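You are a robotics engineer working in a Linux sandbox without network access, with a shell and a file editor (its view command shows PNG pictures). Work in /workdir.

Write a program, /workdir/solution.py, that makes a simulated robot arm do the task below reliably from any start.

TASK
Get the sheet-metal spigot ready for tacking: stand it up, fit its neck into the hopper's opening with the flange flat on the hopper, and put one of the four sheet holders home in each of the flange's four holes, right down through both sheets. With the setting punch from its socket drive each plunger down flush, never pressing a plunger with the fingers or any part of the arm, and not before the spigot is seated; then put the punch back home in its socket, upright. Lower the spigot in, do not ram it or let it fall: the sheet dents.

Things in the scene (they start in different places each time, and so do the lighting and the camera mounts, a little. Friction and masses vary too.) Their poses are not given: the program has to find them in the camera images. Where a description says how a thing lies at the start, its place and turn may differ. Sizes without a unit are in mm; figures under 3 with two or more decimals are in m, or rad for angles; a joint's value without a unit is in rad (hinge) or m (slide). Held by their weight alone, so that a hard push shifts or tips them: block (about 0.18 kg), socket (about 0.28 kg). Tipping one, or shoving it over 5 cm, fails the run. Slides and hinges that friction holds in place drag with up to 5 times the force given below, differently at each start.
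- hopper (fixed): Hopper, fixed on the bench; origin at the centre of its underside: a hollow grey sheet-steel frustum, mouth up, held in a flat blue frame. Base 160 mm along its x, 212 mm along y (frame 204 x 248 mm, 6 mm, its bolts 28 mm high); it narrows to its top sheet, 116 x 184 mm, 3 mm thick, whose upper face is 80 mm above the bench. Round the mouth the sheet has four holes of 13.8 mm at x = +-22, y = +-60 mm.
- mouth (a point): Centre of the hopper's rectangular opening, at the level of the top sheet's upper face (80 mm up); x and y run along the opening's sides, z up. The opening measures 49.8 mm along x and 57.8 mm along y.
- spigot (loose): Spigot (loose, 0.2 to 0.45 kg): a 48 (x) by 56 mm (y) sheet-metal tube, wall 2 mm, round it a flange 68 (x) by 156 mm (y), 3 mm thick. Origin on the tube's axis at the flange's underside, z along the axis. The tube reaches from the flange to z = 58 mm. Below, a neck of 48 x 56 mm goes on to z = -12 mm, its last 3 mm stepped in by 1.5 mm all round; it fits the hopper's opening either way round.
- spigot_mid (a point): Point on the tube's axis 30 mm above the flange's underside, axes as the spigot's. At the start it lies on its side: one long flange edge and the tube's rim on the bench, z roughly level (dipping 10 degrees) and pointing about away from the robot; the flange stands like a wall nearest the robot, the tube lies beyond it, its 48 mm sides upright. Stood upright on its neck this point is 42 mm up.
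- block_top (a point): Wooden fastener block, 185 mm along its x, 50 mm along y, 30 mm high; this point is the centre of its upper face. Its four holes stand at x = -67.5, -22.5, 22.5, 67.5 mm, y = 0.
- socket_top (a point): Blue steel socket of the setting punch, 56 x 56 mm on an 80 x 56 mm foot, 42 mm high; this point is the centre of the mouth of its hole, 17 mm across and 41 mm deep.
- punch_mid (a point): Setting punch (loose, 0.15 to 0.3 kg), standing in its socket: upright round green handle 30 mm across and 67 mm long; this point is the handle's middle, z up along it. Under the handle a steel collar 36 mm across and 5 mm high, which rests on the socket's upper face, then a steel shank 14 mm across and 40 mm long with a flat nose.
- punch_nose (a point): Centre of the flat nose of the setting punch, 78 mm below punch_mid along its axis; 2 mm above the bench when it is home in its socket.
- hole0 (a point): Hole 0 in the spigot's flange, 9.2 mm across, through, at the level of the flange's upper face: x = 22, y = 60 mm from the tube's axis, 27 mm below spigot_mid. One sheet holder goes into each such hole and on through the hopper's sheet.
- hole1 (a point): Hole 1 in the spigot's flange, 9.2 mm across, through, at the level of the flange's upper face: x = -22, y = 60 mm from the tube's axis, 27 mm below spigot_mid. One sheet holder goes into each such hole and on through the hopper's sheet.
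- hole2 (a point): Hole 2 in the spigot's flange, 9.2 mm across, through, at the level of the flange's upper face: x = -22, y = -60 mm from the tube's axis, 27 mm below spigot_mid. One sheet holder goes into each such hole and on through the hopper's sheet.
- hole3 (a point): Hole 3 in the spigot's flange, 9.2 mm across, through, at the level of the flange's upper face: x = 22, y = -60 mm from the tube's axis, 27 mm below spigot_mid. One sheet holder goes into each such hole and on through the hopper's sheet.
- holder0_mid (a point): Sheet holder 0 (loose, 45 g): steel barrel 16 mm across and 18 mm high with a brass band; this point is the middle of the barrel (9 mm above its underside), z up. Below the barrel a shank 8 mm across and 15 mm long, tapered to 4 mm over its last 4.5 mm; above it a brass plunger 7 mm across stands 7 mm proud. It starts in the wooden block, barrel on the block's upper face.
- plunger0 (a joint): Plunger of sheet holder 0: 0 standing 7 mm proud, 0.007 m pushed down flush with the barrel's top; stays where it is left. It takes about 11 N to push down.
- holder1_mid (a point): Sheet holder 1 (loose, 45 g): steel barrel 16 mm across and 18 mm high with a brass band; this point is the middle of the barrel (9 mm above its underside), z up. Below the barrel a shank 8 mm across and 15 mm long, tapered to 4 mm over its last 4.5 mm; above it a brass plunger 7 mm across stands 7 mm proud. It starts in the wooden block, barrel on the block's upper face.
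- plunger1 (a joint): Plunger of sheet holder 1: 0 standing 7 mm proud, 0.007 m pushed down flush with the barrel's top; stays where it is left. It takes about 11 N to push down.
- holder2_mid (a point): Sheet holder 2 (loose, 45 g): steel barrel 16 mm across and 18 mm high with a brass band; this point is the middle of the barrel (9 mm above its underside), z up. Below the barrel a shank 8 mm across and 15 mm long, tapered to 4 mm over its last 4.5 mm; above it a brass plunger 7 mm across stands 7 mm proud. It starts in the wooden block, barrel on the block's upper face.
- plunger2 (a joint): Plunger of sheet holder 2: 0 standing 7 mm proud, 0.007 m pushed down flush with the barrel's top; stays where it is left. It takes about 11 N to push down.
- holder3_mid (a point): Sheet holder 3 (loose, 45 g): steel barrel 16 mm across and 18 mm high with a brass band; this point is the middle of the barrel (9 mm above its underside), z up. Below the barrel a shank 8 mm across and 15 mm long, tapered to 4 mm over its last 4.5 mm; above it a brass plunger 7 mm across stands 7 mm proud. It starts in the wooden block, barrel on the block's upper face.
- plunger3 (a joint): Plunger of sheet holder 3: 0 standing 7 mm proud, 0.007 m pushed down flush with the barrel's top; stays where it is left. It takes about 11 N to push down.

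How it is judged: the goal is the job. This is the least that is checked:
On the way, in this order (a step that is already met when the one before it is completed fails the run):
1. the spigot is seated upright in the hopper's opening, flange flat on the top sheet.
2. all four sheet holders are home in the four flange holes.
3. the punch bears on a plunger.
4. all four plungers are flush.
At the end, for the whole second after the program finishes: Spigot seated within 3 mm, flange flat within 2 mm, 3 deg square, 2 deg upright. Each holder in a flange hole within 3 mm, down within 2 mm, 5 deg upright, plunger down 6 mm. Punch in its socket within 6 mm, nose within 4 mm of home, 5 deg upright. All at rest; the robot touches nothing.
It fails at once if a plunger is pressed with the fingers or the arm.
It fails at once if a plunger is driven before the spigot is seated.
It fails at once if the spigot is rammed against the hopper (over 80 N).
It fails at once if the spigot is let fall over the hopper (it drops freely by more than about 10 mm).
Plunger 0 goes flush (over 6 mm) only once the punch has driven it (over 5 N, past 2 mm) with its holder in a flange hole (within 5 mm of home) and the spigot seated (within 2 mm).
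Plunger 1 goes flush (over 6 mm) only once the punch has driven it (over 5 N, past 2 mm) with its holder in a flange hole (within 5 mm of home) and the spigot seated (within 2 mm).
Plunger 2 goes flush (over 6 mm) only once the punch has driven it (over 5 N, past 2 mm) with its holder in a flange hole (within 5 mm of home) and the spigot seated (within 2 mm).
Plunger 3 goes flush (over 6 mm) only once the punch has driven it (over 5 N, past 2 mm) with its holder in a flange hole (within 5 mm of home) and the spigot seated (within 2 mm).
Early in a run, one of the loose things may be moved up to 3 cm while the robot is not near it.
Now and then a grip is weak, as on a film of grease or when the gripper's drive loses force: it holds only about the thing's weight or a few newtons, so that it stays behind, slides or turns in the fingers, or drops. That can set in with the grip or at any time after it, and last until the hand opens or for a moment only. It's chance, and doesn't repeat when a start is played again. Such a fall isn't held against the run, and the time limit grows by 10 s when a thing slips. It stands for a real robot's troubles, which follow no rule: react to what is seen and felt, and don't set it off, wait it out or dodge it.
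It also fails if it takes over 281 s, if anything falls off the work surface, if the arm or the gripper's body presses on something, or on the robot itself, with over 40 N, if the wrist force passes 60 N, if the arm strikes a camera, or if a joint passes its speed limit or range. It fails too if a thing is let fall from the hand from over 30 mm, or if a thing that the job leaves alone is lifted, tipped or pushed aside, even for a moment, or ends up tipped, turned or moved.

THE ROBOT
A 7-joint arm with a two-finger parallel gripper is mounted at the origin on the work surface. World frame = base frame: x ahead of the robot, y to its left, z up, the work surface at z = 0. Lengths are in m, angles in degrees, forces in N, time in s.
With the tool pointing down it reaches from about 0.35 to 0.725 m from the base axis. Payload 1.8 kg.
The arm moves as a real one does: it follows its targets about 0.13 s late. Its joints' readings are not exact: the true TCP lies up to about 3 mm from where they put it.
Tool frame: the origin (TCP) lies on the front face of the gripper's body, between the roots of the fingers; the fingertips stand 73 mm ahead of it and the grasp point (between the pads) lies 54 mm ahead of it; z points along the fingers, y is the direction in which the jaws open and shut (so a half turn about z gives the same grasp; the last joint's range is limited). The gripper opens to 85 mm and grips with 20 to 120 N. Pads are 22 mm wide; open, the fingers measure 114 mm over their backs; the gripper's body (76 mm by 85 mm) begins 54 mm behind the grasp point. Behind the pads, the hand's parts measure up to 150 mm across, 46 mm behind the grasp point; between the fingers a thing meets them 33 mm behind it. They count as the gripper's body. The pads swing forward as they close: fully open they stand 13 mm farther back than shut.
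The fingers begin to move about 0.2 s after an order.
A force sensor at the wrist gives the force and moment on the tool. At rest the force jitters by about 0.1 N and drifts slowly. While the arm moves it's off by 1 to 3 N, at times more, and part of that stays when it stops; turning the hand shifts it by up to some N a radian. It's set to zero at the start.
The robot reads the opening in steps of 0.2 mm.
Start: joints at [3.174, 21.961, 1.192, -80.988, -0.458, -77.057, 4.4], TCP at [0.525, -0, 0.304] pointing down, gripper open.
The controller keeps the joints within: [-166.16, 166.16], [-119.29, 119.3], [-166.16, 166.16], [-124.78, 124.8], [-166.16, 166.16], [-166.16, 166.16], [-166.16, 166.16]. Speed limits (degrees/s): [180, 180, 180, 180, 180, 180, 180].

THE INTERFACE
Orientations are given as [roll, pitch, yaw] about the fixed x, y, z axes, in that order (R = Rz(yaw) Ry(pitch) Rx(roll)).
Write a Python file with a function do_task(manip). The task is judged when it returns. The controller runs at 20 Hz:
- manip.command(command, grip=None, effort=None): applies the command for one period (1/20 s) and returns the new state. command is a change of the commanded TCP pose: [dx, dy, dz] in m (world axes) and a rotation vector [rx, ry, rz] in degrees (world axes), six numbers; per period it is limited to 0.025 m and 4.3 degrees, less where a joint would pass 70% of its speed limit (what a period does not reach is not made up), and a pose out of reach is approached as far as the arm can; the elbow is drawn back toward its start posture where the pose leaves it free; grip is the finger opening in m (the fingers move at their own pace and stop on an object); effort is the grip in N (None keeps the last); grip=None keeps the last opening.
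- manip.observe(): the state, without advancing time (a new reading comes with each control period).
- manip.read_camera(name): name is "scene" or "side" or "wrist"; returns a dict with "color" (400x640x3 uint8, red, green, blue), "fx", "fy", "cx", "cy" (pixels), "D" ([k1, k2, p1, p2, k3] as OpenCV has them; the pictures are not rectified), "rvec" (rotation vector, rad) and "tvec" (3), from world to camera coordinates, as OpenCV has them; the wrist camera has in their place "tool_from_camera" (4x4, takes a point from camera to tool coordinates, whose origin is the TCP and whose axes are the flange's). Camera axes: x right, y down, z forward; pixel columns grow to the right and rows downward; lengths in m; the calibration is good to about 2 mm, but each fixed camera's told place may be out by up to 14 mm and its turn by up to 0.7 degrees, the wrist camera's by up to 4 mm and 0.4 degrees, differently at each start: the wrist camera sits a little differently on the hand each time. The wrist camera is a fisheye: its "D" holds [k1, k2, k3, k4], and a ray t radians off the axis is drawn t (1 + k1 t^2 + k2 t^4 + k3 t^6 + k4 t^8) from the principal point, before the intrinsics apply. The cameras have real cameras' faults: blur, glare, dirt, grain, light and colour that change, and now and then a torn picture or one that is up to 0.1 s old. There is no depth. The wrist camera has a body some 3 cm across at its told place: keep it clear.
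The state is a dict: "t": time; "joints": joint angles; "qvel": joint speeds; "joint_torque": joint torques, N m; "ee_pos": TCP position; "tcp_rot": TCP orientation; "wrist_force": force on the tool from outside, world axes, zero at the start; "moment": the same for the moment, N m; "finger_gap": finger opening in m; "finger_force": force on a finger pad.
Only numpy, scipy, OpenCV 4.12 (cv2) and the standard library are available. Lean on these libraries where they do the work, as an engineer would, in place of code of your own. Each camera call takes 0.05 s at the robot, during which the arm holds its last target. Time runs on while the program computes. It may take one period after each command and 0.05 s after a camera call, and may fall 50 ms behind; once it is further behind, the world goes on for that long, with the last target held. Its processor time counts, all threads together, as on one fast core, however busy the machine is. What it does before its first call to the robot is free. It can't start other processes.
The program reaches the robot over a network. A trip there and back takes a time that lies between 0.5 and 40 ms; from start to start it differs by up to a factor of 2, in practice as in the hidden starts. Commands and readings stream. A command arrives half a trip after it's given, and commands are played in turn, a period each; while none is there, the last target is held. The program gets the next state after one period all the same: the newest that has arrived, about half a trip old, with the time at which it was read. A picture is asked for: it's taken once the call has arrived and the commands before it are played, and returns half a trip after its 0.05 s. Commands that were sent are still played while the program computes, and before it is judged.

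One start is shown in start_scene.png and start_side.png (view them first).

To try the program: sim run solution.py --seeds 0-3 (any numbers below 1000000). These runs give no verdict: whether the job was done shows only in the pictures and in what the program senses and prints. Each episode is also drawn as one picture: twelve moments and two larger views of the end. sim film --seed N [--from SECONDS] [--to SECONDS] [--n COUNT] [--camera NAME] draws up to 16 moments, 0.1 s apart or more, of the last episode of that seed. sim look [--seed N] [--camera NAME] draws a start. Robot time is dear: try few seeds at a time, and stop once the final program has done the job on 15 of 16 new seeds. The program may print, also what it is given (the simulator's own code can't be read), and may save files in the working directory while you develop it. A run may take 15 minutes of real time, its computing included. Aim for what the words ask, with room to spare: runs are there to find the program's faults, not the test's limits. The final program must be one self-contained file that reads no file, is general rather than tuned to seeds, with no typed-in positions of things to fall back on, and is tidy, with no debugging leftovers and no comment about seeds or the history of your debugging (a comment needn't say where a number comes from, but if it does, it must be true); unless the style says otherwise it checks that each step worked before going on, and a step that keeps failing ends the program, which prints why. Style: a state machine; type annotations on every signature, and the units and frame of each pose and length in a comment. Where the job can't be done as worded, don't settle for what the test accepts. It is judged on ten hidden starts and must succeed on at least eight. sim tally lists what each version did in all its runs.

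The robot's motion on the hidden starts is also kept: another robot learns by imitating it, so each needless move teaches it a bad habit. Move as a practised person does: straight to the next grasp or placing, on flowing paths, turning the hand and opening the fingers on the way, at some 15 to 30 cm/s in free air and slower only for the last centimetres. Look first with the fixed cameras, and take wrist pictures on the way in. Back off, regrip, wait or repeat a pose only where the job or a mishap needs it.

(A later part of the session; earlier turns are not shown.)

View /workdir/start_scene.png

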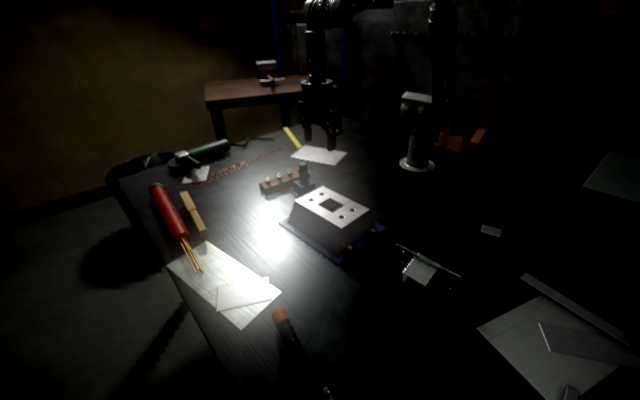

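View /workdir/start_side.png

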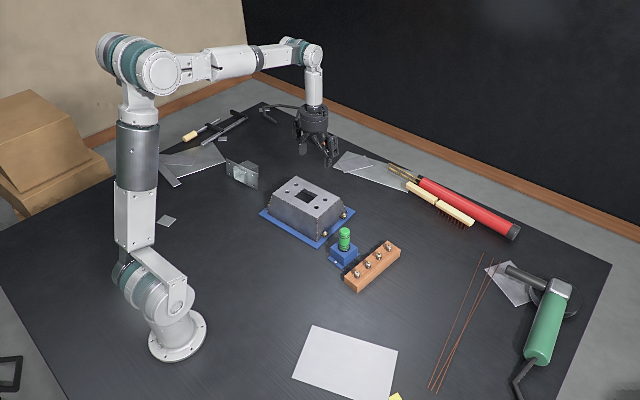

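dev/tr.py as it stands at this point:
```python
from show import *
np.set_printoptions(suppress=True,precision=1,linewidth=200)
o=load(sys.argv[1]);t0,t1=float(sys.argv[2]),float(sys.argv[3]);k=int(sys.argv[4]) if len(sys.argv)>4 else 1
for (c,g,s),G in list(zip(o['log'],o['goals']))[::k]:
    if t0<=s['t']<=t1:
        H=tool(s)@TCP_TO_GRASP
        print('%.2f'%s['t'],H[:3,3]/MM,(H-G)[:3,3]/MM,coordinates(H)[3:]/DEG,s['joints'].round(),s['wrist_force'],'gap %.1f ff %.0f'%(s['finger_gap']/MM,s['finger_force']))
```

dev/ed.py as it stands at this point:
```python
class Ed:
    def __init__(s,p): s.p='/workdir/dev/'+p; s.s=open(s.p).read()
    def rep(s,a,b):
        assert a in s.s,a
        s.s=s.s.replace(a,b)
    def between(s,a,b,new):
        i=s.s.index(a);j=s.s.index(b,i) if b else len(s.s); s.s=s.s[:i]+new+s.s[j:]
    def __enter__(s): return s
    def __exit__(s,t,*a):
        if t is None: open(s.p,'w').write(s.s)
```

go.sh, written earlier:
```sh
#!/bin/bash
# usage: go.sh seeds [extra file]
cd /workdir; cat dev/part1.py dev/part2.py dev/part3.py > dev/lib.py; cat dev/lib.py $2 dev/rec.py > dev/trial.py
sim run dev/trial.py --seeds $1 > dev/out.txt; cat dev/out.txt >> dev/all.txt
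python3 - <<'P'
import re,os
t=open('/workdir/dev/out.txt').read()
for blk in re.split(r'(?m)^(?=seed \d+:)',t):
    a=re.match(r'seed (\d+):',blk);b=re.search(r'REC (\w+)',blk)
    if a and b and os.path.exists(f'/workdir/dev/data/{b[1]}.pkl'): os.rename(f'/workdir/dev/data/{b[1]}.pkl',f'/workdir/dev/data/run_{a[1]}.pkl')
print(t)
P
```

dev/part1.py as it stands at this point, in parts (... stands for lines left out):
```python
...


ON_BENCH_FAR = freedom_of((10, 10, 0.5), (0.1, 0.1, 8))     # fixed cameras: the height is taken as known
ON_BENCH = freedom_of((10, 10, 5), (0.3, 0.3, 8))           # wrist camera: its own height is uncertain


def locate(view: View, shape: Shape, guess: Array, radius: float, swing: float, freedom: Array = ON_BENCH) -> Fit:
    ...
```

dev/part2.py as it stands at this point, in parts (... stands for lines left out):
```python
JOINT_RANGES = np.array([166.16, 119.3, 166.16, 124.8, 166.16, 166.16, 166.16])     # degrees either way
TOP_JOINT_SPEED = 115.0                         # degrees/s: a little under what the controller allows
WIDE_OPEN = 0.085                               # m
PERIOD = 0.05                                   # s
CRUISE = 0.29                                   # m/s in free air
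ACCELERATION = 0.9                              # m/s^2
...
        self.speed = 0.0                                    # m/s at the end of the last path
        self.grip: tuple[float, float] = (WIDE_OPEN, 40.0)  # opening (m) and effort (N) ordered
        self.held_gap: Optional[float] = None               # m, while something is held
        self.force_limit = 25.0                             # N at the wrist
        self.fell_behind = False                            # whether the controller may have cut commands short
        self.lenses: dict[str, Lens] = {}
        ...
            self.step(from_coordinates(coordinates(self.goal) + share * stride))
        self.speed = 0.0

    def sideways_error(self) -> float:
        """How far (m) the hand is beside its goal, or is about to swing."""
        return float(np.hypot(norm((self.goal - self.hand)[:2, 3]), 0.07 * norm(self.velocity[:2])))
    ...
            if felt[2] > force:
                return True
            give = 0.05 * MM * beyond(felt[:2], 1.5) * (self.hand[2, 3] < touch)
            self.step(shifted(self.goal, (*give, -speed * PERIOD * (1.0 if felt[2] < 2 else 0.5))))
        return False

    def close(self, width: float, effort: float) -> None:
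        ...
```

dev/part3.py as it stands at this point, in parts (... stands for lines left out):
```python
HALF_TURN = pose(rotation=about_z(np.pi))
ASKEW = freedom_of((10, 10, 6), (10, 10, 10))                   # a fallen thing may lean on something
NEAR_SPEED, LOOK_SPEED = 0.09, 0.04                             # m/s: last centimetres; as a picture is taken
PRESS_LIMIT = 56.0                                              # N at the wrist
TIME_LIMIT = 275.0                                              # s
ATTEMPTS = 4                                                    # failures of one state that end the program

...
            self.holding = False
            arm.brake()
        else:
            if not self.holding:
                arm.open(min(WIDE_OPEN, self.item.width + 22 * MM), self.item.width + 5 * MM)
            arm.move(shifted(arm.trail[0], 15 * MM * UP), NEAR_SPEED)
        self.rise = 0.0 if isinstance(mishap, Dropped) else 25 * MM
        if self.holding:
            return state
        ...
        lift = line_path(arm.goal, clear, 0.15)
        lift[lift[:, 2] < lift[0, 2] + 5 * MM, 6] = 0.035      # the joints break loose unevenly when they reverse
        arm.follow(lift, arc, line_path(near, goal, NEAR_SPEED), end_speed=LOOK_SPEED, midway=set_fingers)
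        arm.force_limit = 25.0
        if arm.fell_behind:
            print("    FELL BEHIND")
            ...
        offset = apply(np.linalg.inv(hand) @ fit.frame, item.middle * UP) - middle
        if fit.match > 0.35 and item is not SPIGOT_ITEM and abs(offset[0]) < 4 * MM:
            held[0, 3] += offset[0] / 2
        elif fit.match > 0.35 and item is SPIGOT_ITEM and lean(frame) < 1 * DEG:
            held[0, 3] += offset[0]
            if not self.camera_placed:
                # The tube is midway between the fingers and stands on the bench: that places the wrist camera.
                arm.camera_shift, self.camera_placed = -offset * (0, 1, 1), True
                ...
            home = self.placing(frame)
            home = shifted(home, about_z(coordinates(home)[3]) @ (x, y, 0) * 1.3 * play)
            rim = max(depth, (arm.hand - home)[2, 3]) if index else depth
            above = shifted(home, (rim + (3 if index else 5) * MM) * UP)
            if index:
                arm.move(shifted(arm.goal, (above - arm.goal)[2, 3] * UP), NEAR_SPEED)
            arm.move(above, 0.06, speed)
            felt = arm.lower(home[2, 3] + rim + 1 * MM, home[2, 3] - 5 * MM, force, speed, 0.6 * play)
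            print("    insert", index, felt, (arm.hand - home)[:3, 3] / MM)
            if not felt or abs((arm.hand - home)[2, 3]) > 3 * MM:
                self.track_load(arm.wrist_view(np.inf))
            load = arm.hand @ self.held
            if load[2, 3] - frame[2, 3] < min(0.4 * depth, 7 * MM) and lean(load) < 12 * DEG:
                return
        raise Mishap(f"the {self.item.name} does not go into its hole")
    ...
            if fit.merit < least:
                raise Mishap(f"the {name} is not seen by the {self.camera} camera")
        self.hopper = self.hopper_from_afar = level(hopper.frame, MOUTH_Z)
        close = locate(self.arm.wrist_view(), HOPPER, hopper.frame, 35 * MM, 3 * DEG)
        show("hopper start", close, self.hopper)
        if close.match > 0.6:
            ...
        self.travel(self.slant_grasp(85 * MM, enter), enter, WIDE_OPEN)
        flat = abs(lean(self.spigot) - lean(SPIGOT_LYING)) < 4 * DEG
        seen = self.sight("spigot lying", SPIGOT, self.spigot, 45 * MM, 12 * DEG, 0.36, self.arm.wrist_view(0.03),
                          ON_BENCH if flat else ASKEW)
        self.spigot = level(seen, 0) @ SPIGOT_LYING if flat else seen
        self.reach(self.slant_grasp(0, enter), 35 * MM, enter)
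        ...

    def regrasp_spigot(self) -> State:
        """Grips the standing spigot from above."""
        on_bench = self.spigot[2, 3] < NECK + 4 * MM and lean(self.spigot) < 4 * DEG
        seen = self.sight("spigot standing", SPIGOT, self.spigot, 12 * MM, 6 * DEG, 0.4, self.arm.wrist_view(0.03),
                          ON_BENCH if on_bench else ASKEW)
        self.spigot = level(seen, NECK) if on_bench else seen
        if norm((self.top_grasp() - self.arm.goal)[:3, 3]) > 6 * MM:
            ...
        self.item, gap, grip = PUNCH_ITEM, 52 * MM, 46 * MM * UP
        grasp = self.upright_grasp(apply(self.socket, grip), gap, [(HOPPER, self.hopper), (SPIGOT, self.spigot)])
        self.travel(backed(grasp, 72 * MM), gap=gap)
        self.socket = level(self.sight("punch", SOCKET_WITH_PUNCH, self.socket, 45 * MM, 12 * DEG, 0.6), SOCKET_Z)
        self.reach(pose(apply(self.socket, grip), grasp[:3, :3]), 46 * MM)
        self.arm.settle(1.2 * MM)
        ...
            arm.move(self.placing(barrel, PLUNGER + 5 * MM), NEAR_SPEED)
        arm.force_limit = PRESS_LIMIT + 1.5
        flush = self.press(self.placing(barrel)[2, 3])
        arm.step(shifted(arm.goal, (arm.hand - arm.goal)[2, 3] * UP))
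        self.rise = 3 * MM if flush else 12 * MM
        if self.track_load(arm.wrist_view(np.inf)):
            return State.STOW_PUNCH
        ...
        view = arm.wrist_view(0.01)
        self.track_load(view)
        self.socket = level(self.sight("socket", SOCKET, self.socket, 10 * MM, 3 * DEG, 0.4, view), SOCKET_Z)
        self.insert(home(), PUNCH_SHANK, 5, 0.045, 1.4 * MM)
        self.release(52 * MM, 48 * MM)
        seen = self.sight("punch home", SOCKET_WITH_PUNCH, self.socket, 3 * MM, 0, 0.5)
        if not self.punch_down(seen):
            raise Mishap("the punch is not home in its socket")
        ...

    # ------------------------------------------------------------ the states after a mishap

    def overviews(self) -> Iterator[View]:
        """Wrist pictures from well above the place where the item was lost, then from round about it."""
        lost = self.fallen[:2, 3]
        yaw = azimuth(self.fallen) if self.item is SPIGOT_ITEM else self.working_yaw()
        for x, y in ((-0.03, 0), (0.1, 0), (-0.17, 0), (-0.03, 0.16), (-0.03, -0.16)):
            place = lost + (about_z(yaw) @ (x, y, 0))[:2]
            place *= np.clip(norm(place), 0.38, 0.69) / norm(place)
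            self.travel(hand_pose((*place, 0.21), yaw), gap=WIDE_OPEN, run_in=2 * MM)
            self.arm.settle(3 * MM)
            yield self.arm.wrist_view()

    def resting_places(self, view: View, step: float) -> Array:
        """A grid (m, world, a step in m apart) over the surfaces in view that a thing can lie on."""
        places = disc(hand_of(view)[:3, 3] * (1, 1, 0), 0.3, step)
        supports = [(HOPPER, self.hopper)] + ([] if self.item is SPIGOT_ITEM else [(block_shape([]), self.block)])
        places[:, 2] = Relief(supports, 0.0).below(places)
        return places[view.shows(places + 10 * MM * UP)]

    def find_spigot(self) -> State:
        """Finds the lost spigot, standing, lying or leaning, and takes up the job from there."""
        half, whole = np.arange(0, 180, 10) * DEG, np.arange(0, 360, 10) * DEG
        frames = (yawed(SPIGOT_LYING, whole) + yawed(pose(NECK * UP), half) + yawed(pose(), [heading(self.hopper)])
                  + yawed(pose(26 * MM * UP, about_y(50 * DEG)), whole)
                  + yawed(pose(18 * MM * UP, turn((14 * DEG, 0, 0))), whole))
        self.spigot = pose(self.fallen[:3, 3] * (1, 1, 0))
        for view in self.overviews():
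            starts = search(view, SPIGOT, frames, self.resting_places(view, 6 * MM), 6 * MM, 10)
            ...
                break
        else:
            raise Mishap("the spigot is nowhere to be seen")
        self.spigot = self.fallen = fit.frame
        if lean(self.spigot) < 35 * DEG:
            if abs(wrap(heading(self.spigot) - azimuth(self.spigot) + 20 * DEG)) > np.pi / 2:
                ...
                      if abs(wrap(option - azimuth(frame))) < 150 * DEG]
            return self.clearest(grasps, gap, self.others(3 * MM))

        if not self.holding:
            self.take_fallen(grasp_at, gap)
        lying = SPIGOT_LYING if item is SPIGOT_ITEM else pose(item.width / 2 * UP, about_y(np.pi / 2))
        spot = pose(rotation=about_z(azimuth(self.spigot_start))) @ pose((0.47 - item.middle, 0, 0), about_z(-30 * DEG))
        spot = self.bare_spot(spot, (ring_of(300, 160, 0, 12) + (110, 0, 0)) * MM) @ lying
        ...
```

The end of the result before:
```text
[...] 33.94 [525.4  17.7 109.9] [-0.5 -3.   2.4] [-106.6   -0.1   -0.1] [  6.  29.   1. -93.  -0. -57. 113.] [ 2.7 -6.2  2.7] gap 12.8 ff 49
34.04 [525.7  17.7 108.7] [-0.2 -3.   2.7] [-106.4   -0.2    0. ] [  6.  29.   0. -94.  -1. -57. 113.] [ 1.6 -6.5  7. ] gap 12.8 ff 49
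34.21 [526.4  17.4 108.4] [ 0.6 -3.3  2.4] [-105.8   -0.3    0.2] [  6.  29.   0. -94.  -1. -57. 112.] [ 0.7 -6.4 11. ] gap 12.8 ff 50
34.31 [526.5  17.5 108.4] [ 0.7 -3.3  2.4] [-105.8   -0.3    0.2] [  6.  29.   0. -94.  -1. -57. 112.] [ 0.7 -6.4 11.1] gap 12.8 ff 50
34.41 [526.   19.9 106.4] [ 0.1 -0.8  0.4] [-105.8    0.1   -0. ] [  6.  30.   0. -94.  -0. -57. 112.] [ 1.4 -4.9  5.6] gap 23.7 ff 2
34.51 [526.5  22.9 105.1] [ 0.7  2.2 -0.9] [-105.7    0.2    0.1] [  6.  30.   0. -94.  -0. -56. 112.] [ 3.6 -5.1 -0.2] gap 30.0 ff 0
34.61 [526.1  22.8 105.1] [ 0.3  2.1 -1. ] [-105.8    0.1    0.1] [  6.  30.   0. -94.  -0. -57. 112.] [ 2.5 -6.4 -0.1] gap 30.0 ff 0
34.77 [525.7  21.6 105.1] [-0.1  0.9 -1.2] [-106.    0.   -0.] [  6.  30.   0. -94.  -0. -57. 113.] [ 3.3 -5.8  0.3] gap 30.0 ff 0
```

```bash
cd /workdir; sim film --help | head -20; python3 - <<'E'
import cv2
im=cv2.imread('/workdir/pics/part_0_0.png');print(im.shape)
E
cd dev; python3 tr.py 0a 17.8 20 3| cut -c1-170
```

View /workdir/pics/part_0_0.png

```text
usage: sim film [-h] [--seed SEED] [--from START] [--to STOP] [--n N]
                [--camera CAMERA]

options:
  -h, --help       show this help message and exit
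  --seed SEED
  --from START
  --to STOP
  --n N
  --camera CAMERA
(675, 1200, 3)
18.01 [457.7 355.9 103.2] [ 2.1 -2.5  1. ] [-47.6  -6.8  -2.3] [ 48.  38.  -6. -81.  -4. -64.  93.] [ 2.8 -2.2 -0.2] gap 85.0 ff 0
18.16 [456.2 358.  101.5] [0.2 0.3 7.2] [-47.4  -6.6  -2.2] [ 48.  38.  -5. -81.  -4. -63.  93.] [ 2.6 -2.   0. ] gap 85.0 ff 0
18.31 [454.1 360.4  92.4] [-3.2  5.  12.3] [-47.2  -5.9  -1.8] [ 48.  38.  -5. -82.  -3. -62.  93.] [ 1.9 -1.3  0.2] gap 85.0 ff 0
18.46 [457.5 355.3  78.9] [-1.4  2.7 13.1] [-47.3  -5.2  -1.3] [ 47.  39.  -4. -84.  -3. -59.  92.] [ 2.5 -1.9  0. ] gap 85.0 ff 0
18.61 [460.  351.2  64.7] [-0.2  1.  13.1] [-47.4  -4.4  -0.7] [ 46.  39.  -4. -85.  -2. -56.  91.] [ 2.4 -1.1 -0.2] gap 85.0 ff 0
18.76 [461.6 348.2  51. ] [ 1.  -1.4  7.4] [-47.6  -3.5  -0.1] [ 45.  40.  -3. -86.  -2. -54.  91.] [ 2.7 -1.8  0.3] gap 85.0 ff 0
18.91 [461.5 348.   44.1] [ 0.8 -1.6  0.9] [-47.6  -3.    0.2] [ 44.  40.  -3. -87.  -1. -53.  90.] [ 3.1 -2.  -0.2] gap 85.0 ff 0
19.06 [460.9 349.3  43.2] [ 0.3 -0.4 -0. ] [-47.5  -2.9   0.3] [ 44.  40.  -3. -87.  -1. -53.  90.] [ 2.8 -2.1  0.2] gap 85.0 ff 0
19.21 [460.4 349.8  42.8] [-0.3  0.2 -0.4] [-47.4  -2.8   0.3] [ 44.  40.  -3. -87.  -1. -52.  90.] [ 2.7 -1.8  0.1] gap 68.2 ff 0
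19.36 [460.7 349.9  43. ] [ 0.   0.3 -0.2] [-47.3  -3.    0.3] [ 44.  40.  -3. -87.  -2. -52.  90.] [ 3.1 -1.5  5.6] gap 55.1 ff 101
19.57 [460.4 349.9  43. ] [-0.3  0.2 -2.2] [-47.2  -3.    0.2] [ 44.  40.  -2. -87.  -2. -53.  90.] [ 3.1 -1.6  5.9] gap 55.1 ff 101
19.73 [460.2 349.8  43. ] [ -0.4   0.2 -10.1] [-47.3  -2.9   0.2] [ 44.  40.  -2. -87.  -2. -53.  90.] [ 4.2 -1.3 -1.9] gap 55.1 ff 100
19.88 [455.8 346.2  49.7] [ -4.9  -3.3 -20.1] [-47.4  -2.8  -0.7] [ 44.  39.  -2. -87.  -2. -54.  91.] [ 0.9 -4.  -4.8] gap 55.1 ff 100
```

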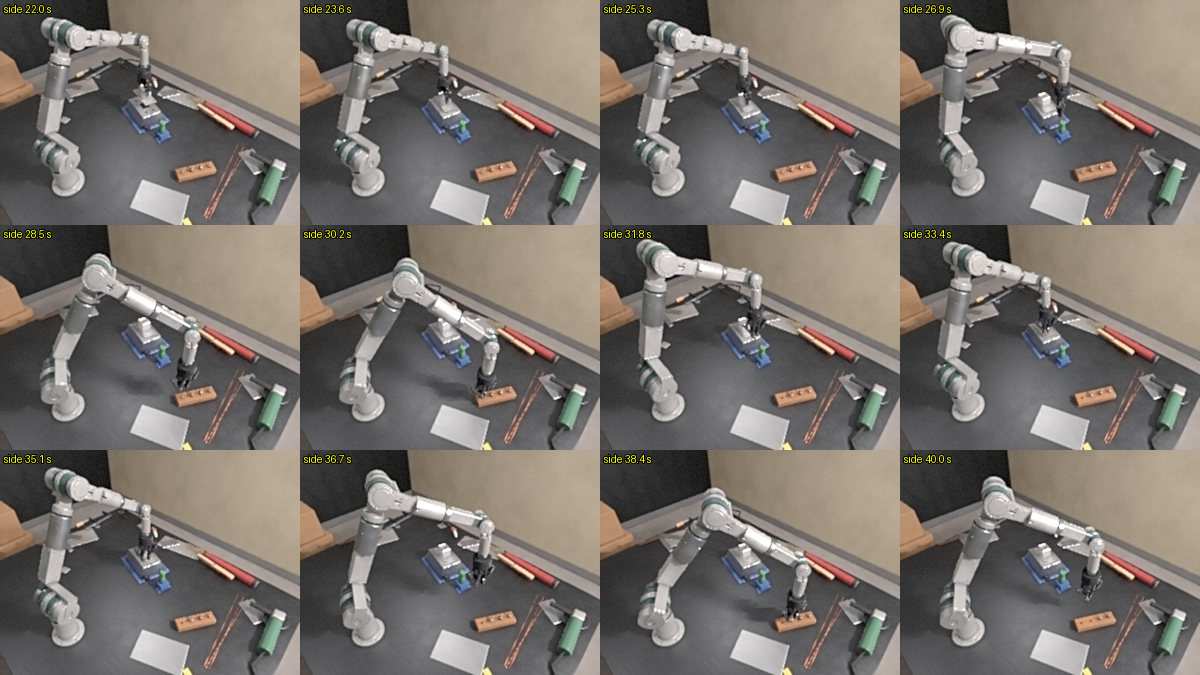

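```bash
cd /workdir/dev && python3 - <<'E'
from ed import Ed
with Ed('part1.py') as e:
    e.rep('''ON_BENCH = freedom_of((10, 10, 5), (0.3, 0.3, 8))           # wrist camera: its own height is uncertain
''','''ON_BENCH = freedom_of((10, 10, 0.3), (0.1, 0.1, 8))         # wrist camera: likewise
HEIGHT_UNSURE = freedom_of((10, 10, 5), (0.3, 0.3, 8))      # wrist camera, until its own place has been corrected
''')
with Ed('part2.py') as e:
    e.rep("        self.force_limit = 25.0                             # N at the wrist","        self.force_limit = FORCE_LIMIT                      # N at the wrist")
    e.rep("PERIOD = 0.05 ","FORCE_LIMIT, PRESS_LIMIT = 30.0, 56.0            # N at the wrist: as a rule; on a plunger\nPERIOD = 0.05 ")
    e.rep('''            self.step(shifted(self.goal, (*give, -speed * PERIOD * (1.0 if felt[2] < 2 else 0.5))))
''','''            pace = speed if floor + 12 * MM < self.hand[2, 3] < touch - 3 * MM else min(speed, 0.028)
            self.step(shifted(self.goal, (*give, -pace * PERIOD * (1.0 if felt[2] < 2 else 0.5))))
''')
    e.rep('''    def sideways_error(''','''    def unload(self) -> None:
        """Stops pressing down: takes back what the goal is below the hand."""
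        self.speed = 0.0
        self.step(shifted(self.goal, np.clip((self.hand - self.goal)[2, 3], 0, 20 * MM) * UP))

    def sideways_error(''')
with Ed('part3.py') as e:
    e.rep("PRESS_LIMIT = 56.0                                              # N at the wrist\n","")
    e.rep("arm.force_limit = 25.0","arm.force_limit = FORCE_LIMIT")
    e.rep("        arm.step(shifted(arm.goal, (arm.hand - arm.goal)[2, 3] * UP))\n        self.rise = 3","        arm.unload()\n        self.rise = 3")
    e.rep('''            if not self.holding:
                arm.open(min(WIDE_OPEN, self.item.width + 22 * MM), self.item.width + 5 * MM)
            arm.move(shifted(arm.trail[0], 15 * MM * UP), NEAR_SPEED)
''','''            before, arm.force_limit = arm.trail[0], PRESS_LIMIT
            arm.unload()
            if not self.holding:
                arm.open(min(WIDE_OPEN, self.item.width + 22 * MM), self.item.width + 5 * MM)
            arm.move(shifted(before, 15 * MM * UP), NEAR_SPEED)
''')
    e.rep('''            above = shifted(home, (rim + (3 if index else 5) * MM) * UP)
            if index:
                arm.move(shifted(arm.goal, (above - arm.goal)[2, 3] * UP), NEAR_SPEED)
            arm.move(above, 0.06, speed)
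''','''            above = shifted(home, (rim + (7 if index else 5) * MM) * UP)
            if index:
                arm.unload()
                arm.move(shifted(arm.goal, (above - arm.goal)[2, 3] * UP), NEAR_SPEED)
            arm.move(above, 0.06, min(speed, 0.028))
''')
    e.rep("min(0.4 * depth, 7 * MM)","min(0.3 * depth, 6 * MM)")
    e.rep("self.insert(home(), PUNCH_SHANK, 5, 0.045, 1.4 * MM)","self.insert(home(), PUNCH_SHANK, 6, 0.06, 1.4 * MM)")
    e.rep("locate(self.arm.wrist_view(), HOPPER, hopper.frame, 35 * MM, 3 * DEG)","locate(self.arm.wrist_view(), HOPPER, hopper.frame, 35 * MM, 3 * DEG, HEIGHT_UNSURE)")
    e.rep("ON_BENCH if flat else ASKEW","HEIGHT_UNSURE if flat else ASKEW")
    e.rep("ON_BENCH if on_bench else ASKEW","HEIGHT_UNSURE if on_bench else ASKEW")
    e.rep('''        elif fit.match > 0.35 and item is SPIGOT_ITEM and lean(frame) < 1 * DEG:
            held[0, 3] += offset[0]
            if not self.camera_placed:''','''        elif fit.match > 0.35 and item is SPIGOT_ITEM and lean(frame) < 35 * DEG:
            held[0, 3] += offset[0]
            if not np.isclose(frame[2, 3], NECK):
                held[2, 3] += offset[2]
            elif not self.camera_placed:''')
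    e.rep('''on_bench = self.spigot[2, 3] < NECK + 4 * MM and lean(self.spigot) < 4 * DEG''','''on_bench = self.spigot[2, 3] < NECK + 8 * MM and lean(self.spigot) < 9 * DEG
        self.spigot = level(self.spigot, NECK) if on_bench else self.spigot''')
    e.rep('''self.sight("punch", SOCKET_WITH_PUNCH, self.socket, 45 * MM, 12 * DEG, 0.6)''','''self.sight("punch", SOCKET_WITH_PUNCH, self.socket, 45 * MM, 12 * DEG, 0.5)''')
    e.rep('''self.sight("punch home", SOCKET_WITH_PUNCH, self.socket, 3 * MM, 0, 0.5)''','''self.sight("punch home", SOCKET_WITH_PUNCH, self.socket, 3 * MM, 0, 0.4)''')
    e.between("    def overviews(","    def resting_places(",'''    def overviews(self) -> Iterator[View]:
        """Wrist pictures: from where the hand is, from well above the place of the loss, then from round about."""
        yield self.arm.wrist_view()
        lost, hand = self.fallen[:2, 3], coordinates(self.arm.goal)
        yaw = azimuth(self.fallen) + np.clip(hand[3] - azimuth(self.fallen), -110 * DEG, 110 * DEG)
        for x, y in ((-0.02, 0), (0.12, 0), (-0.16, 0), (-0.02, 0.17), (-0.02, -0.17)):
            place = lost + (about_z(yaw) @ (x, y, 0))[:2]
            place *= np.clip(norm(place), 0.38, 0.69) / norm(place)
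            self.travel(hand_pose((*place, 0.21), yaw), gap=WIDE_OPEN, run_in=2 * MM)
            self.arm.settle(3 * MM)
            yield self.arm.wrist_view()

''')
    e.between("        self.spigot = pose(self.fallen[:3, 3] * (1, 1, 0))","        self.spigot = self.fallen = fit.frame",'''        for index, view in enumerate(self.overviews()):
            fit = locate(view, SPIGOT, self.spigot, 20 * MM, 9 * DEG, HEIGHT_UNSURE)      # it may have stayed behind
            show("left behind", fit, self.spigot)
            if fit.match < 0.5 and index:
                view.blockers.append((HOPPER, self.hopper))
                starts = search(view, SPIGOT, frames, self.resting_places(view, 6 * MM), 6 * MM, 10)
                fits = [refine(view, SPIGOT, start, 2 * ASKEW, blurs=(6, 6, 3.5, 2, 1)) for start in starts]
                fit = best_of([fit] + [other for other in fits if self.rests(other.frame)])
                show("found spigot", fit, pose())
            if fit.match > (0.48 if index else 0.5):
                break
        else:
            raise Mishap("the spigot is nowhere to be seen")
''')
    e.rep('''    def find_spigot(self)''','''    def rests(self, frame: Array) -> bool:
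        """Whether the spigot can rest at a world pose: neither afloat nor sunk into the bench or the hopper."""
        points = apply(frame, cloud_of(SPIGOT))
        x, y, _ = np.abs(apply(np.linalg.inv(self.hopper), points)).T / MM
        ground = np.clip(np.minimum((80 - x) / 22, (106 - y) / 14), 0, 1) * MOUTH_Z
        ground[(x < 30) & (y < 34)] = 0.0
        return abs((points[:, 2] - ground).min() + 2 * MM) < 14 * MM

    def find_spigot(self)''')
E
sed -i 's#^    if a and b and.*#    if a and b and os.path.exists(f"/workdir/dev/data/{b[1]}.pkl"):\n        os.rename(f"/workdir/dev/data/{b[1]}.pkl",f"/workdir/dev/data/run_{a[1]}.pkl")#' go.sh
cd /workdir; dev/go.sh 1-2 | cut -c1-150 | grep -v "^        \(alone\|block afar\|socket afar\|.* first\)"| head -230
```

```text
seed 1: ran (98.09 s, 2.91 s of it while the program computed)
  peaks (forces smoothed over 0.04 s; joint_speed as a share of its limit): {'wrist_N': 22.89, 'joint_speed': 0.5}
  printed:
    0.0 SURVEY
        hopper start [10.2 17.8 -0.5] [-0.   0.1  0.5] m0.97 n100 p0.69
    0.7 PICK_SPIGOT
        spigot lying [-6.6  2.1 -3. ] [0.  0.2 0.7] m0.54 n282 p0.00
        taken [-1.6  0.5 -2.5] [0.2 0.5 0.1] m0.50 n133 p0.00
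    4.8 STAND_SPIGOT
        load [-0.4  2.6  2.4] [-0.4  0.2  0.2] m0.70 n139 p0.00
        wide [-0.4  2.6  2.4] [-0.4  0.2  0.2] m0.70 n139 p0.00
        SLIP 3.7622803062369514
        set down True [557.42 317.82   9.81] [ 67.  73. -25. -67. -41. -77. 132.]
    10.4 REGRASP_SPIGOT
        spigot standing [ 2.8  0.5 -1.6] [0.4 0.2 0.6] m0.66 n202 p0.00
        taken [ 1.6 -0.1 -1.6] [0.3 0.2 0.2] m0.68 n219 p0.00
        camera [-0.    1.33 -1.56]
    11.2 SEAT_SPIGOT
    SEAT_SPIGOT: it slipped out of the fingers
    12.2 SEAT_SPIGOT
    12.4 FIND_SPIGOT
        left behind [-2.9 -2.3 -0.6] [ 0.3 -0.1 -0.2] m0.84 n155 p0.00
    14.5 REGRASP_SPIGOT
        spigot standing [ 0.7 -0.3 -0.6] [ 0.3 -0.2  0.1] m0.82 n268 p0.00
        taken [-0.  -0.  -0.2] [0.3 0.1 0.1] m0.69 n198 p0.00
    15.9 SEAT_SPIGOT
        load [-0.3  0.1 -0.7] [ 0.2 -0.6  0.2] m0.59 n200 p0.00
        hopper [ 0.1 -1.  -0. ] [-0.   0.  -0.1] m0.92 n73 p0.48
        load [-0.1  0.1 -0.5] [ 0.2 -0.6  0.1] m0.60 n201 p0.00
        hopper [ 0.2 -0.6  0. ] [-0.  0.  0.] m0.86 n65 p0.42
        insert 0 True [1.82 0.21 8.79]
        load [-0.2  0.1 -0.6] [ 0.3 -0.6  0.1] m0.64 n203 p0.00
        insert 1 True [ 0.98 -0.24  8.86]
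        load [-0.2  0.1 -0.6] [ 0.4 -0.6  0.1] m0.63 n203 p0.00
        insert 2 True [ 0.65 -0.93  0.  ]
        spigot seated [-0.4  0.4 -0.6] [-0.  -0.2  0.2] m0.61 n216 p0.00
    26.8 PICK_HOLDER
        block [-3.2 -4.2 -0.4] [ 0.   0.  -0.1] m0.59 n309 p1.00
        taken [ 0.3 -0.1 -0. ] [-0.  0.  0.] m0.53 n40 p0.35
    31.5 SET_HOLDER
        load [-0.  -0.  -0.6] [-0.1 -0.  -0. ] m0.59 n42 p1.00
        flange [ 0.8  1.8 -0.2] [0.1 0.  0.2] m0.71 n127 p0.00
        insert 0 True [ 0.01  0.07 -0.54]
        home [-0.1 -0.4 -1.8] [ 0. -0.  0.] m0.56 n61 p1.00
    35.8 PICK_HOLDER
        block [-0.9  0.1 -0.3] [ 0.  0. -0.] m0.58 n255 p0.90
        taken [ 0.2 -0.  -0. ] [ 0. -0.  0.] m0.58 n40 p0.50
    39.4 SET_HOLDER
        load [ 0.   0.  -1.4] [0. 0. 0.] m0.45 n39 p0.16
        flange [ 0.7  0.9 -0.1] [ 0.1  0.  -0.1] m0.69 n121 p0.00
        insert 0 True [ 0.01 -0.24 -0.59]
        home [-0.9  0.4  1.9] [-0. -0. -0.] m0.15 n60 p0.33
    SET_HOLDER: the holder is not home in its hole
    43.8 SET_HOLDER
    44.3 FIND_HOLDER
        in block [0. 0. 0.] [0. 0. 0.] m0.00 n0 p0.00
        home [ 0.6 -0.2 -1.3] [ 0.  0. -0.] m0.65 n59 p1.00
    44.3 PICK_HOLDER
        block [-1.8  0.5 -0.2] [ 0.   0.  -0.2] m0.60 n207 p0.90
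        taken [ 0.3 -0.2 -0. ] [ 0. -0.  0.] m0.54 n38 p0.33
    48.1 SET_HOLDER
        load [ 0.  -0.  -0.6] [-0.1 -0.  -0. ] m0.59 n39 p1.00
        flange [ 0.1 -0.2 -0.2] [ 0.  -0.2  0.3] m0.68 n205 p0.00
        insert 0 True [ 0.02  0.   -0.28]
        home [-0.  -0.5 -1.2] [-0. -0.  0.] m0.57 n61 p1.00
    52.5 PICK_HOLDER
        block [-1.8  0.6 -0.1] [ 0.  0. -0.] m0.52 n174 p0.79
        taken [ 0.4  0.  -0. ] [ 0.  0. -0.] m0.48 n36 p0.47
    56.2 SET_HOLDER
        load [-0.  -0.2 -0.7] [-0.3 -0.1 -0. ] m0.58 n35 p1.00
        flange [ 0.2  0.4 -0.6] [ 0.1 -0.1 -0.1] m0.53 n227 p0.00
        insert 0 True [ 0.04 -0.07 -0.27]
        home [ 0.5 -0.3 -2. ] [-0. -0.  0.] m0.55 n60 p1.00
    60.8 PICK_PUNCH
        punch [ 1.1 -5.1 -0.1] [ 0.   0.  -0.4] m0.46 n172 p1.52
        taken [-0.1  0.3  0. ] [-0.1 -0.1  0. ] m0.52 n101 p1.09
    65.9 DRIVE_PLUNGER
        load [ 0.  -0.3 -0.6] [-0.2 -0.1 -0. ] m0.61 n101 p1.30
        pressed -0.4 stroke 7.2 slide 12 [-3.66  1.99 21.96]
        load [-0.1  0.2 -0.1] [0.1 0.  0. ] m0.67 n100 p1.49
    69.9 DRIVE_PLUNGER
        load [ 0.  -0.2 -0.7] [-0.1 -0.   0. ] m0.68 n101 p1.48
        press end 7.0:5 6.8:8 6.7:11 6.5:12 5.8:12 4.8:13 3.8:12 2.7:12 1.6:13 0.5:12 -0.2:15 -0.3:19 -1.2:13 -3.0:15
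        load [-0.5  1.7  3. ] [1.1 0.3 0. ] m0.70 n94 p1.42
        wide [-0.5  1.7  3. ] [1.1 0.3 0. ] m0.70 n94 p1.42
        SLIP 3.467379065725793
    72.6 STOW_PUNCH
        load [ 0.4 -1.   0.6] [-0.7 -0.2 -0. ] m0.43 n97 p0.77
        wide [ 0.4 -1.   0.6] [-0.7 -0.2 -0. ] m0.43 n97 p0.77
        socket [-2.1  2.3 -0. ] [-0. -0.  0.] m0.64 n110 p0.52
        insert 0 True [0.49 0.89 0.07]
        punch home [ 0.7  0.1 -0. ] [-0.  0. -0.] m0.46 n165 p1.43
        rings [1.4 0.  0. ]
    77.9 PICK_PUNCH
        punch [ 2.4  0.1 -0.1] [0.  0.  0.4] m0.44 n168 p1.52
        taken [-0.  -0.3  0. ] [-0.1  0.   0. ] m0.59 n99 p1.30
    81.2 DRIVE_PLUNGER
        load [ 0.  -0.4 -0.3] [-0.3 -0.1 -0. ] m0.60 n102 p1.26
        pressed -0.3 stroke 0.4 slide 0 [-3.45  1.22 21.53]
        load [-0.1  0.1 -0.1] [0.1 0.  0. ] m0.72 n100 p1.45
    85.0 DRIVE_PLUNGER
        load [-0.1 -0.3 -0.2] [-0.2 -0.1 -0. ] m0.73 n102 p1.44
        pressed -0.2 stroke 7.3 slide 13 [-3.31  1.11 21.42]
        load [-0.1  0.   0.1] [ 0. -0.  0.] m0.74 n99 p1.52
    88.1 DRIVE_PLUNGER
        load [-0.  -0.3 -0.2] [-0.2 -0.1 -0. ] m0.73 n102 p1.49
        pressed -0.4 stroke 7.2 slide 13 [-3.9   0.74 21.84]
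        load [-0.1 -0.   0.2] [-0. -0. -0.] m0.74 n101 p1.54
    90.7 STOW_PUNCH
        load [ 0.3 -0.9  0.2] [-0.6 -0.2 -0. ] m0.55 n102 p1.06
        socket [-2.5  0.4 -0. ] [-0.  -0.  -0.3] m0.66 n112 p0.52
        insert 0 True [ 0.07 -0.36 -0.05]
        punch home [0.5 0.  0.1] [-0.   0.1 -0.1] m0.46 n163 p1.52
        rings [ 0.7 -0.7 -2. ]
    96.0 WITHDRAW
    Done: spigot seated, four holders set, punch home.
    REC r25447d
seed 2: ran (77.16 s, 2.52 s of it while the program computed)
  peaks (forces smoothed over 0.04 s; joint_speed as a share of its limit): {'wrist_N': 22.17, 'joint_speed': 0.47}
  printed:
    0.0 SURVEY
        hopper start [-18.7 -17.2  -1.5] [-0.   0.   0.1] m0.94 n162 p0.69
    0.7 PICK_SPIGOT
        spigot lying [13.   5.7 -2.9] [-0.1  0.3 -0.7] m0.59 n282 p0.00
        taken [-0.2 -1.6 -1.3] [-0.3  0.2 -0.3] m0.62 n134 p0.00
    5.1 STAND_SPIGOT
        load [-0.4  0.1 -0.3] [-0.1 -0.  -0.1] m0.74 n133 p0.00
        set down True [530.31 392.36   6.97] [ 72.  75. -24. -62. -42. -79. 129.]
    10.5 REGRASP_SPIGOT
        spigot standing [-1.   3.  -2.9] [0.2 0.3 0.2] m0.68 n204 p0.00
        taken [-0.6 -2.4 -2.9] [-0.   0.3 -0.2] m0.74 n208 p0.00
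        camera [-0.   -1.93 -2.89]
    11.3 SEAT_SPIGOT
        load [-0.3  0.2 -2.3] [0.2 0.6 0. ] m0.61 n197 p0.00
        hopper [ 0.2  3.  -0.2] [0.  0.1 0. ] m0.83 n86 p0.49
        load [-0.4  0.2 -2.6] [0.2 0.4 0. ] m0.59 n197 p0.00
        wide [-0.4  0.2 -2.6] [0.2 0.4 0. ] m0.59 n197 p0.00
        SLIP 2.6641494180611045
        hopper [-0.2  0.2  0.4] [-0.  0. -0.] m0.87 n73 p0.41
        insert 0 True [ 0.8  -0.1   0.31]
        spigot seated [-0.7 -0.4  0.1] [-0.1  0.2  0.1] m0.56 n214 p0.00
    17.6 PICK_HOLDER
        block [ 4.   3.1 -0.4] [ 0.   0.  -0.2] m0.58 n306 p0.87
        taken [ 0.5  0.3 -0. ] [-0.  0.  0.] m0.48 n33 p1.00
    22.6 SET_HOLDER
        load [ 0.   0.  -0.3] [ 0. -0.  0.] m0.43 n33 p1.00
        flange [ 2.5  1.7 -0.2] [-0.  0. -0.] m0.74 n116 p0.00
        insert 0 True [ 0.06  0.31 -0.15]
        home [ 0.2 -0.2 -0.6] [-0.  0.  0.] m0.48 n61 p1.00
    27.1 PICK_HOLDER
        block [-1.5  1.4 -0.3] [0.  0.  0.1] m0.60 n262 p0.83
        taken [0.4 0.2 0. ] [-0.  0.  0.] m0.51 n33 p1.00
    31.2 SET_HOLDER
        load [ 0.  -0.  -0.3] [-0.  0. -0.] m0.48 n33 p1.00
        flange [ 0.1 -0.1 -0. ] [-0.  0. -0.] m0.67 n128 p0.00
        insert 0 True [ 0.01 -0.05 -0.15]
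        home [ 0.1 -0.8  0. ] [-0.  0. -0.] m0.53 n60 p1.00
    35.8 PICK_HOLDER
        block [-1.9  1.9 -0.1] [-0.  0. -0.] m0.62 n219 p0.90
        taken [ 0.4  0.1 -0. ] [-0.  0.  0.] m0.46 n33 p1.00
    39.9 SET_HOLDER
        load [ 0.  -0.1  0. ] [-0.1  0.  -0. ] m0.41 n33 p1.00
        flange [-0.2 -0.  -0.4] [0.1 0.1 0.3] m0.55 n197 p0.00
        insert 0 True [ 0.01 -0.05 -0.04]
        home [ 0.3 -0.6 -1. ] [-0.  0.  0.] m0.49 n62 p1.00
    44.9 PICK_HOLDER
        block [-2.2  2.3 -0.2] [0. 0. 0.] m0.61 n183 p0.78
        taken [ 0.5 -0.2 -0. ] [-0.  0.  0.] m0.48 n34 p1.00
    49.5 SET_HOLDER
        load [ 0.  -0.  -0.2] [-0.  0. -0.] m0.47 n31 p1.00
        flange [-0.6  0.4 -0.1] [ 0.  -0.  -0.2] m0.51 n226 p0.00
        insert 0 True [-0.   -0.03 -0.03]
        home [ 0.2 -0.3 -1.4] [-0.  0.  0.] m0.46 n61 p1.00
    54.5 PICK_PUNCH
        punch [ 4.1  2.4 -0. ] [-0.   0.   1.6] m0.64 n156 p1.49
        taken [0.  0.8 0. ] [-0.1  0.1 -0. ] m0.84 n95 p1.36
    58.8 DRIVE_PLUNGER
        load [-0.1 -0.2 -0.1] [-0.2  0.  -0. ] m0.83 n95 p1.58
        pressed -0.3 stroke 7.2 slide 12 [-3.32  1.91 19.45]
        load [ 0.  -0.   0.3] [-0.  0. -0.] m0.83 n97 p1.59
    62.3 DRIVE_PLUNGER
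        load [-0.  -0.2 -0. ] [-0.1  0.  -0. ] m0.82 n95 p1.49
        pressed -0.2 stroke 7.2 slide 12 [-3.72  1.14 20.27]
        load [-0.1 -0.2  0.3] [-0.1  0.  -0. ] m0.83 n95 p1.62
    64.8 DRIVE_PLUNGER
        load [-0.1 -0.2 -0. ] [-0.2  0.  -0. ] m0.83 n95 p1.46
        pressed -0.3 stroke 7.3 slide 13 [-3.85  0.4  22.51]
        load [-0.1 -0.3  0.3] [-0.2  0.1 -0. ] m0.84 n95 p1.57
    67.8 DRIVE_PLUNGER
        load [-0.1 -0.2 -0. ] [-0.2  0.  -0. ] m0.82 n95 p1.55
        pressed -0.4 stroke 7.3 slide 13 [-3.81  1.59 21.59]
        load [-0.  -0.1  0.3] [-0.1  0.  -0. ] m0.83 n96 p1.52
    70.5 STOW_PUNCH
        load [-0.1 -0.2 -0.1] [-0.1  0.   0. ] m0.84 n95 p1.55
        socket [-2.1  1.8 -0. ] [-0.   0.  -0.1] m0.67 n95 p0.52
        insert 0 True [-0.12 -0.14  0.04]
        punch home [ 1.5 -0.9  0.2] [ 0.   0.  -2.1] m0.48 n161 p1.46
        rings [0.7 0.  1. ]
    75.2 WITHDRAW
    Done: spigot seated, four holders set, punch home.
    REC ra3fed1
seed 1 drawn, picture: /workdir/pics/film_39_1.png
seed 2 drawn, picture: /workdir/pics/film_39_2.png
2 run
```

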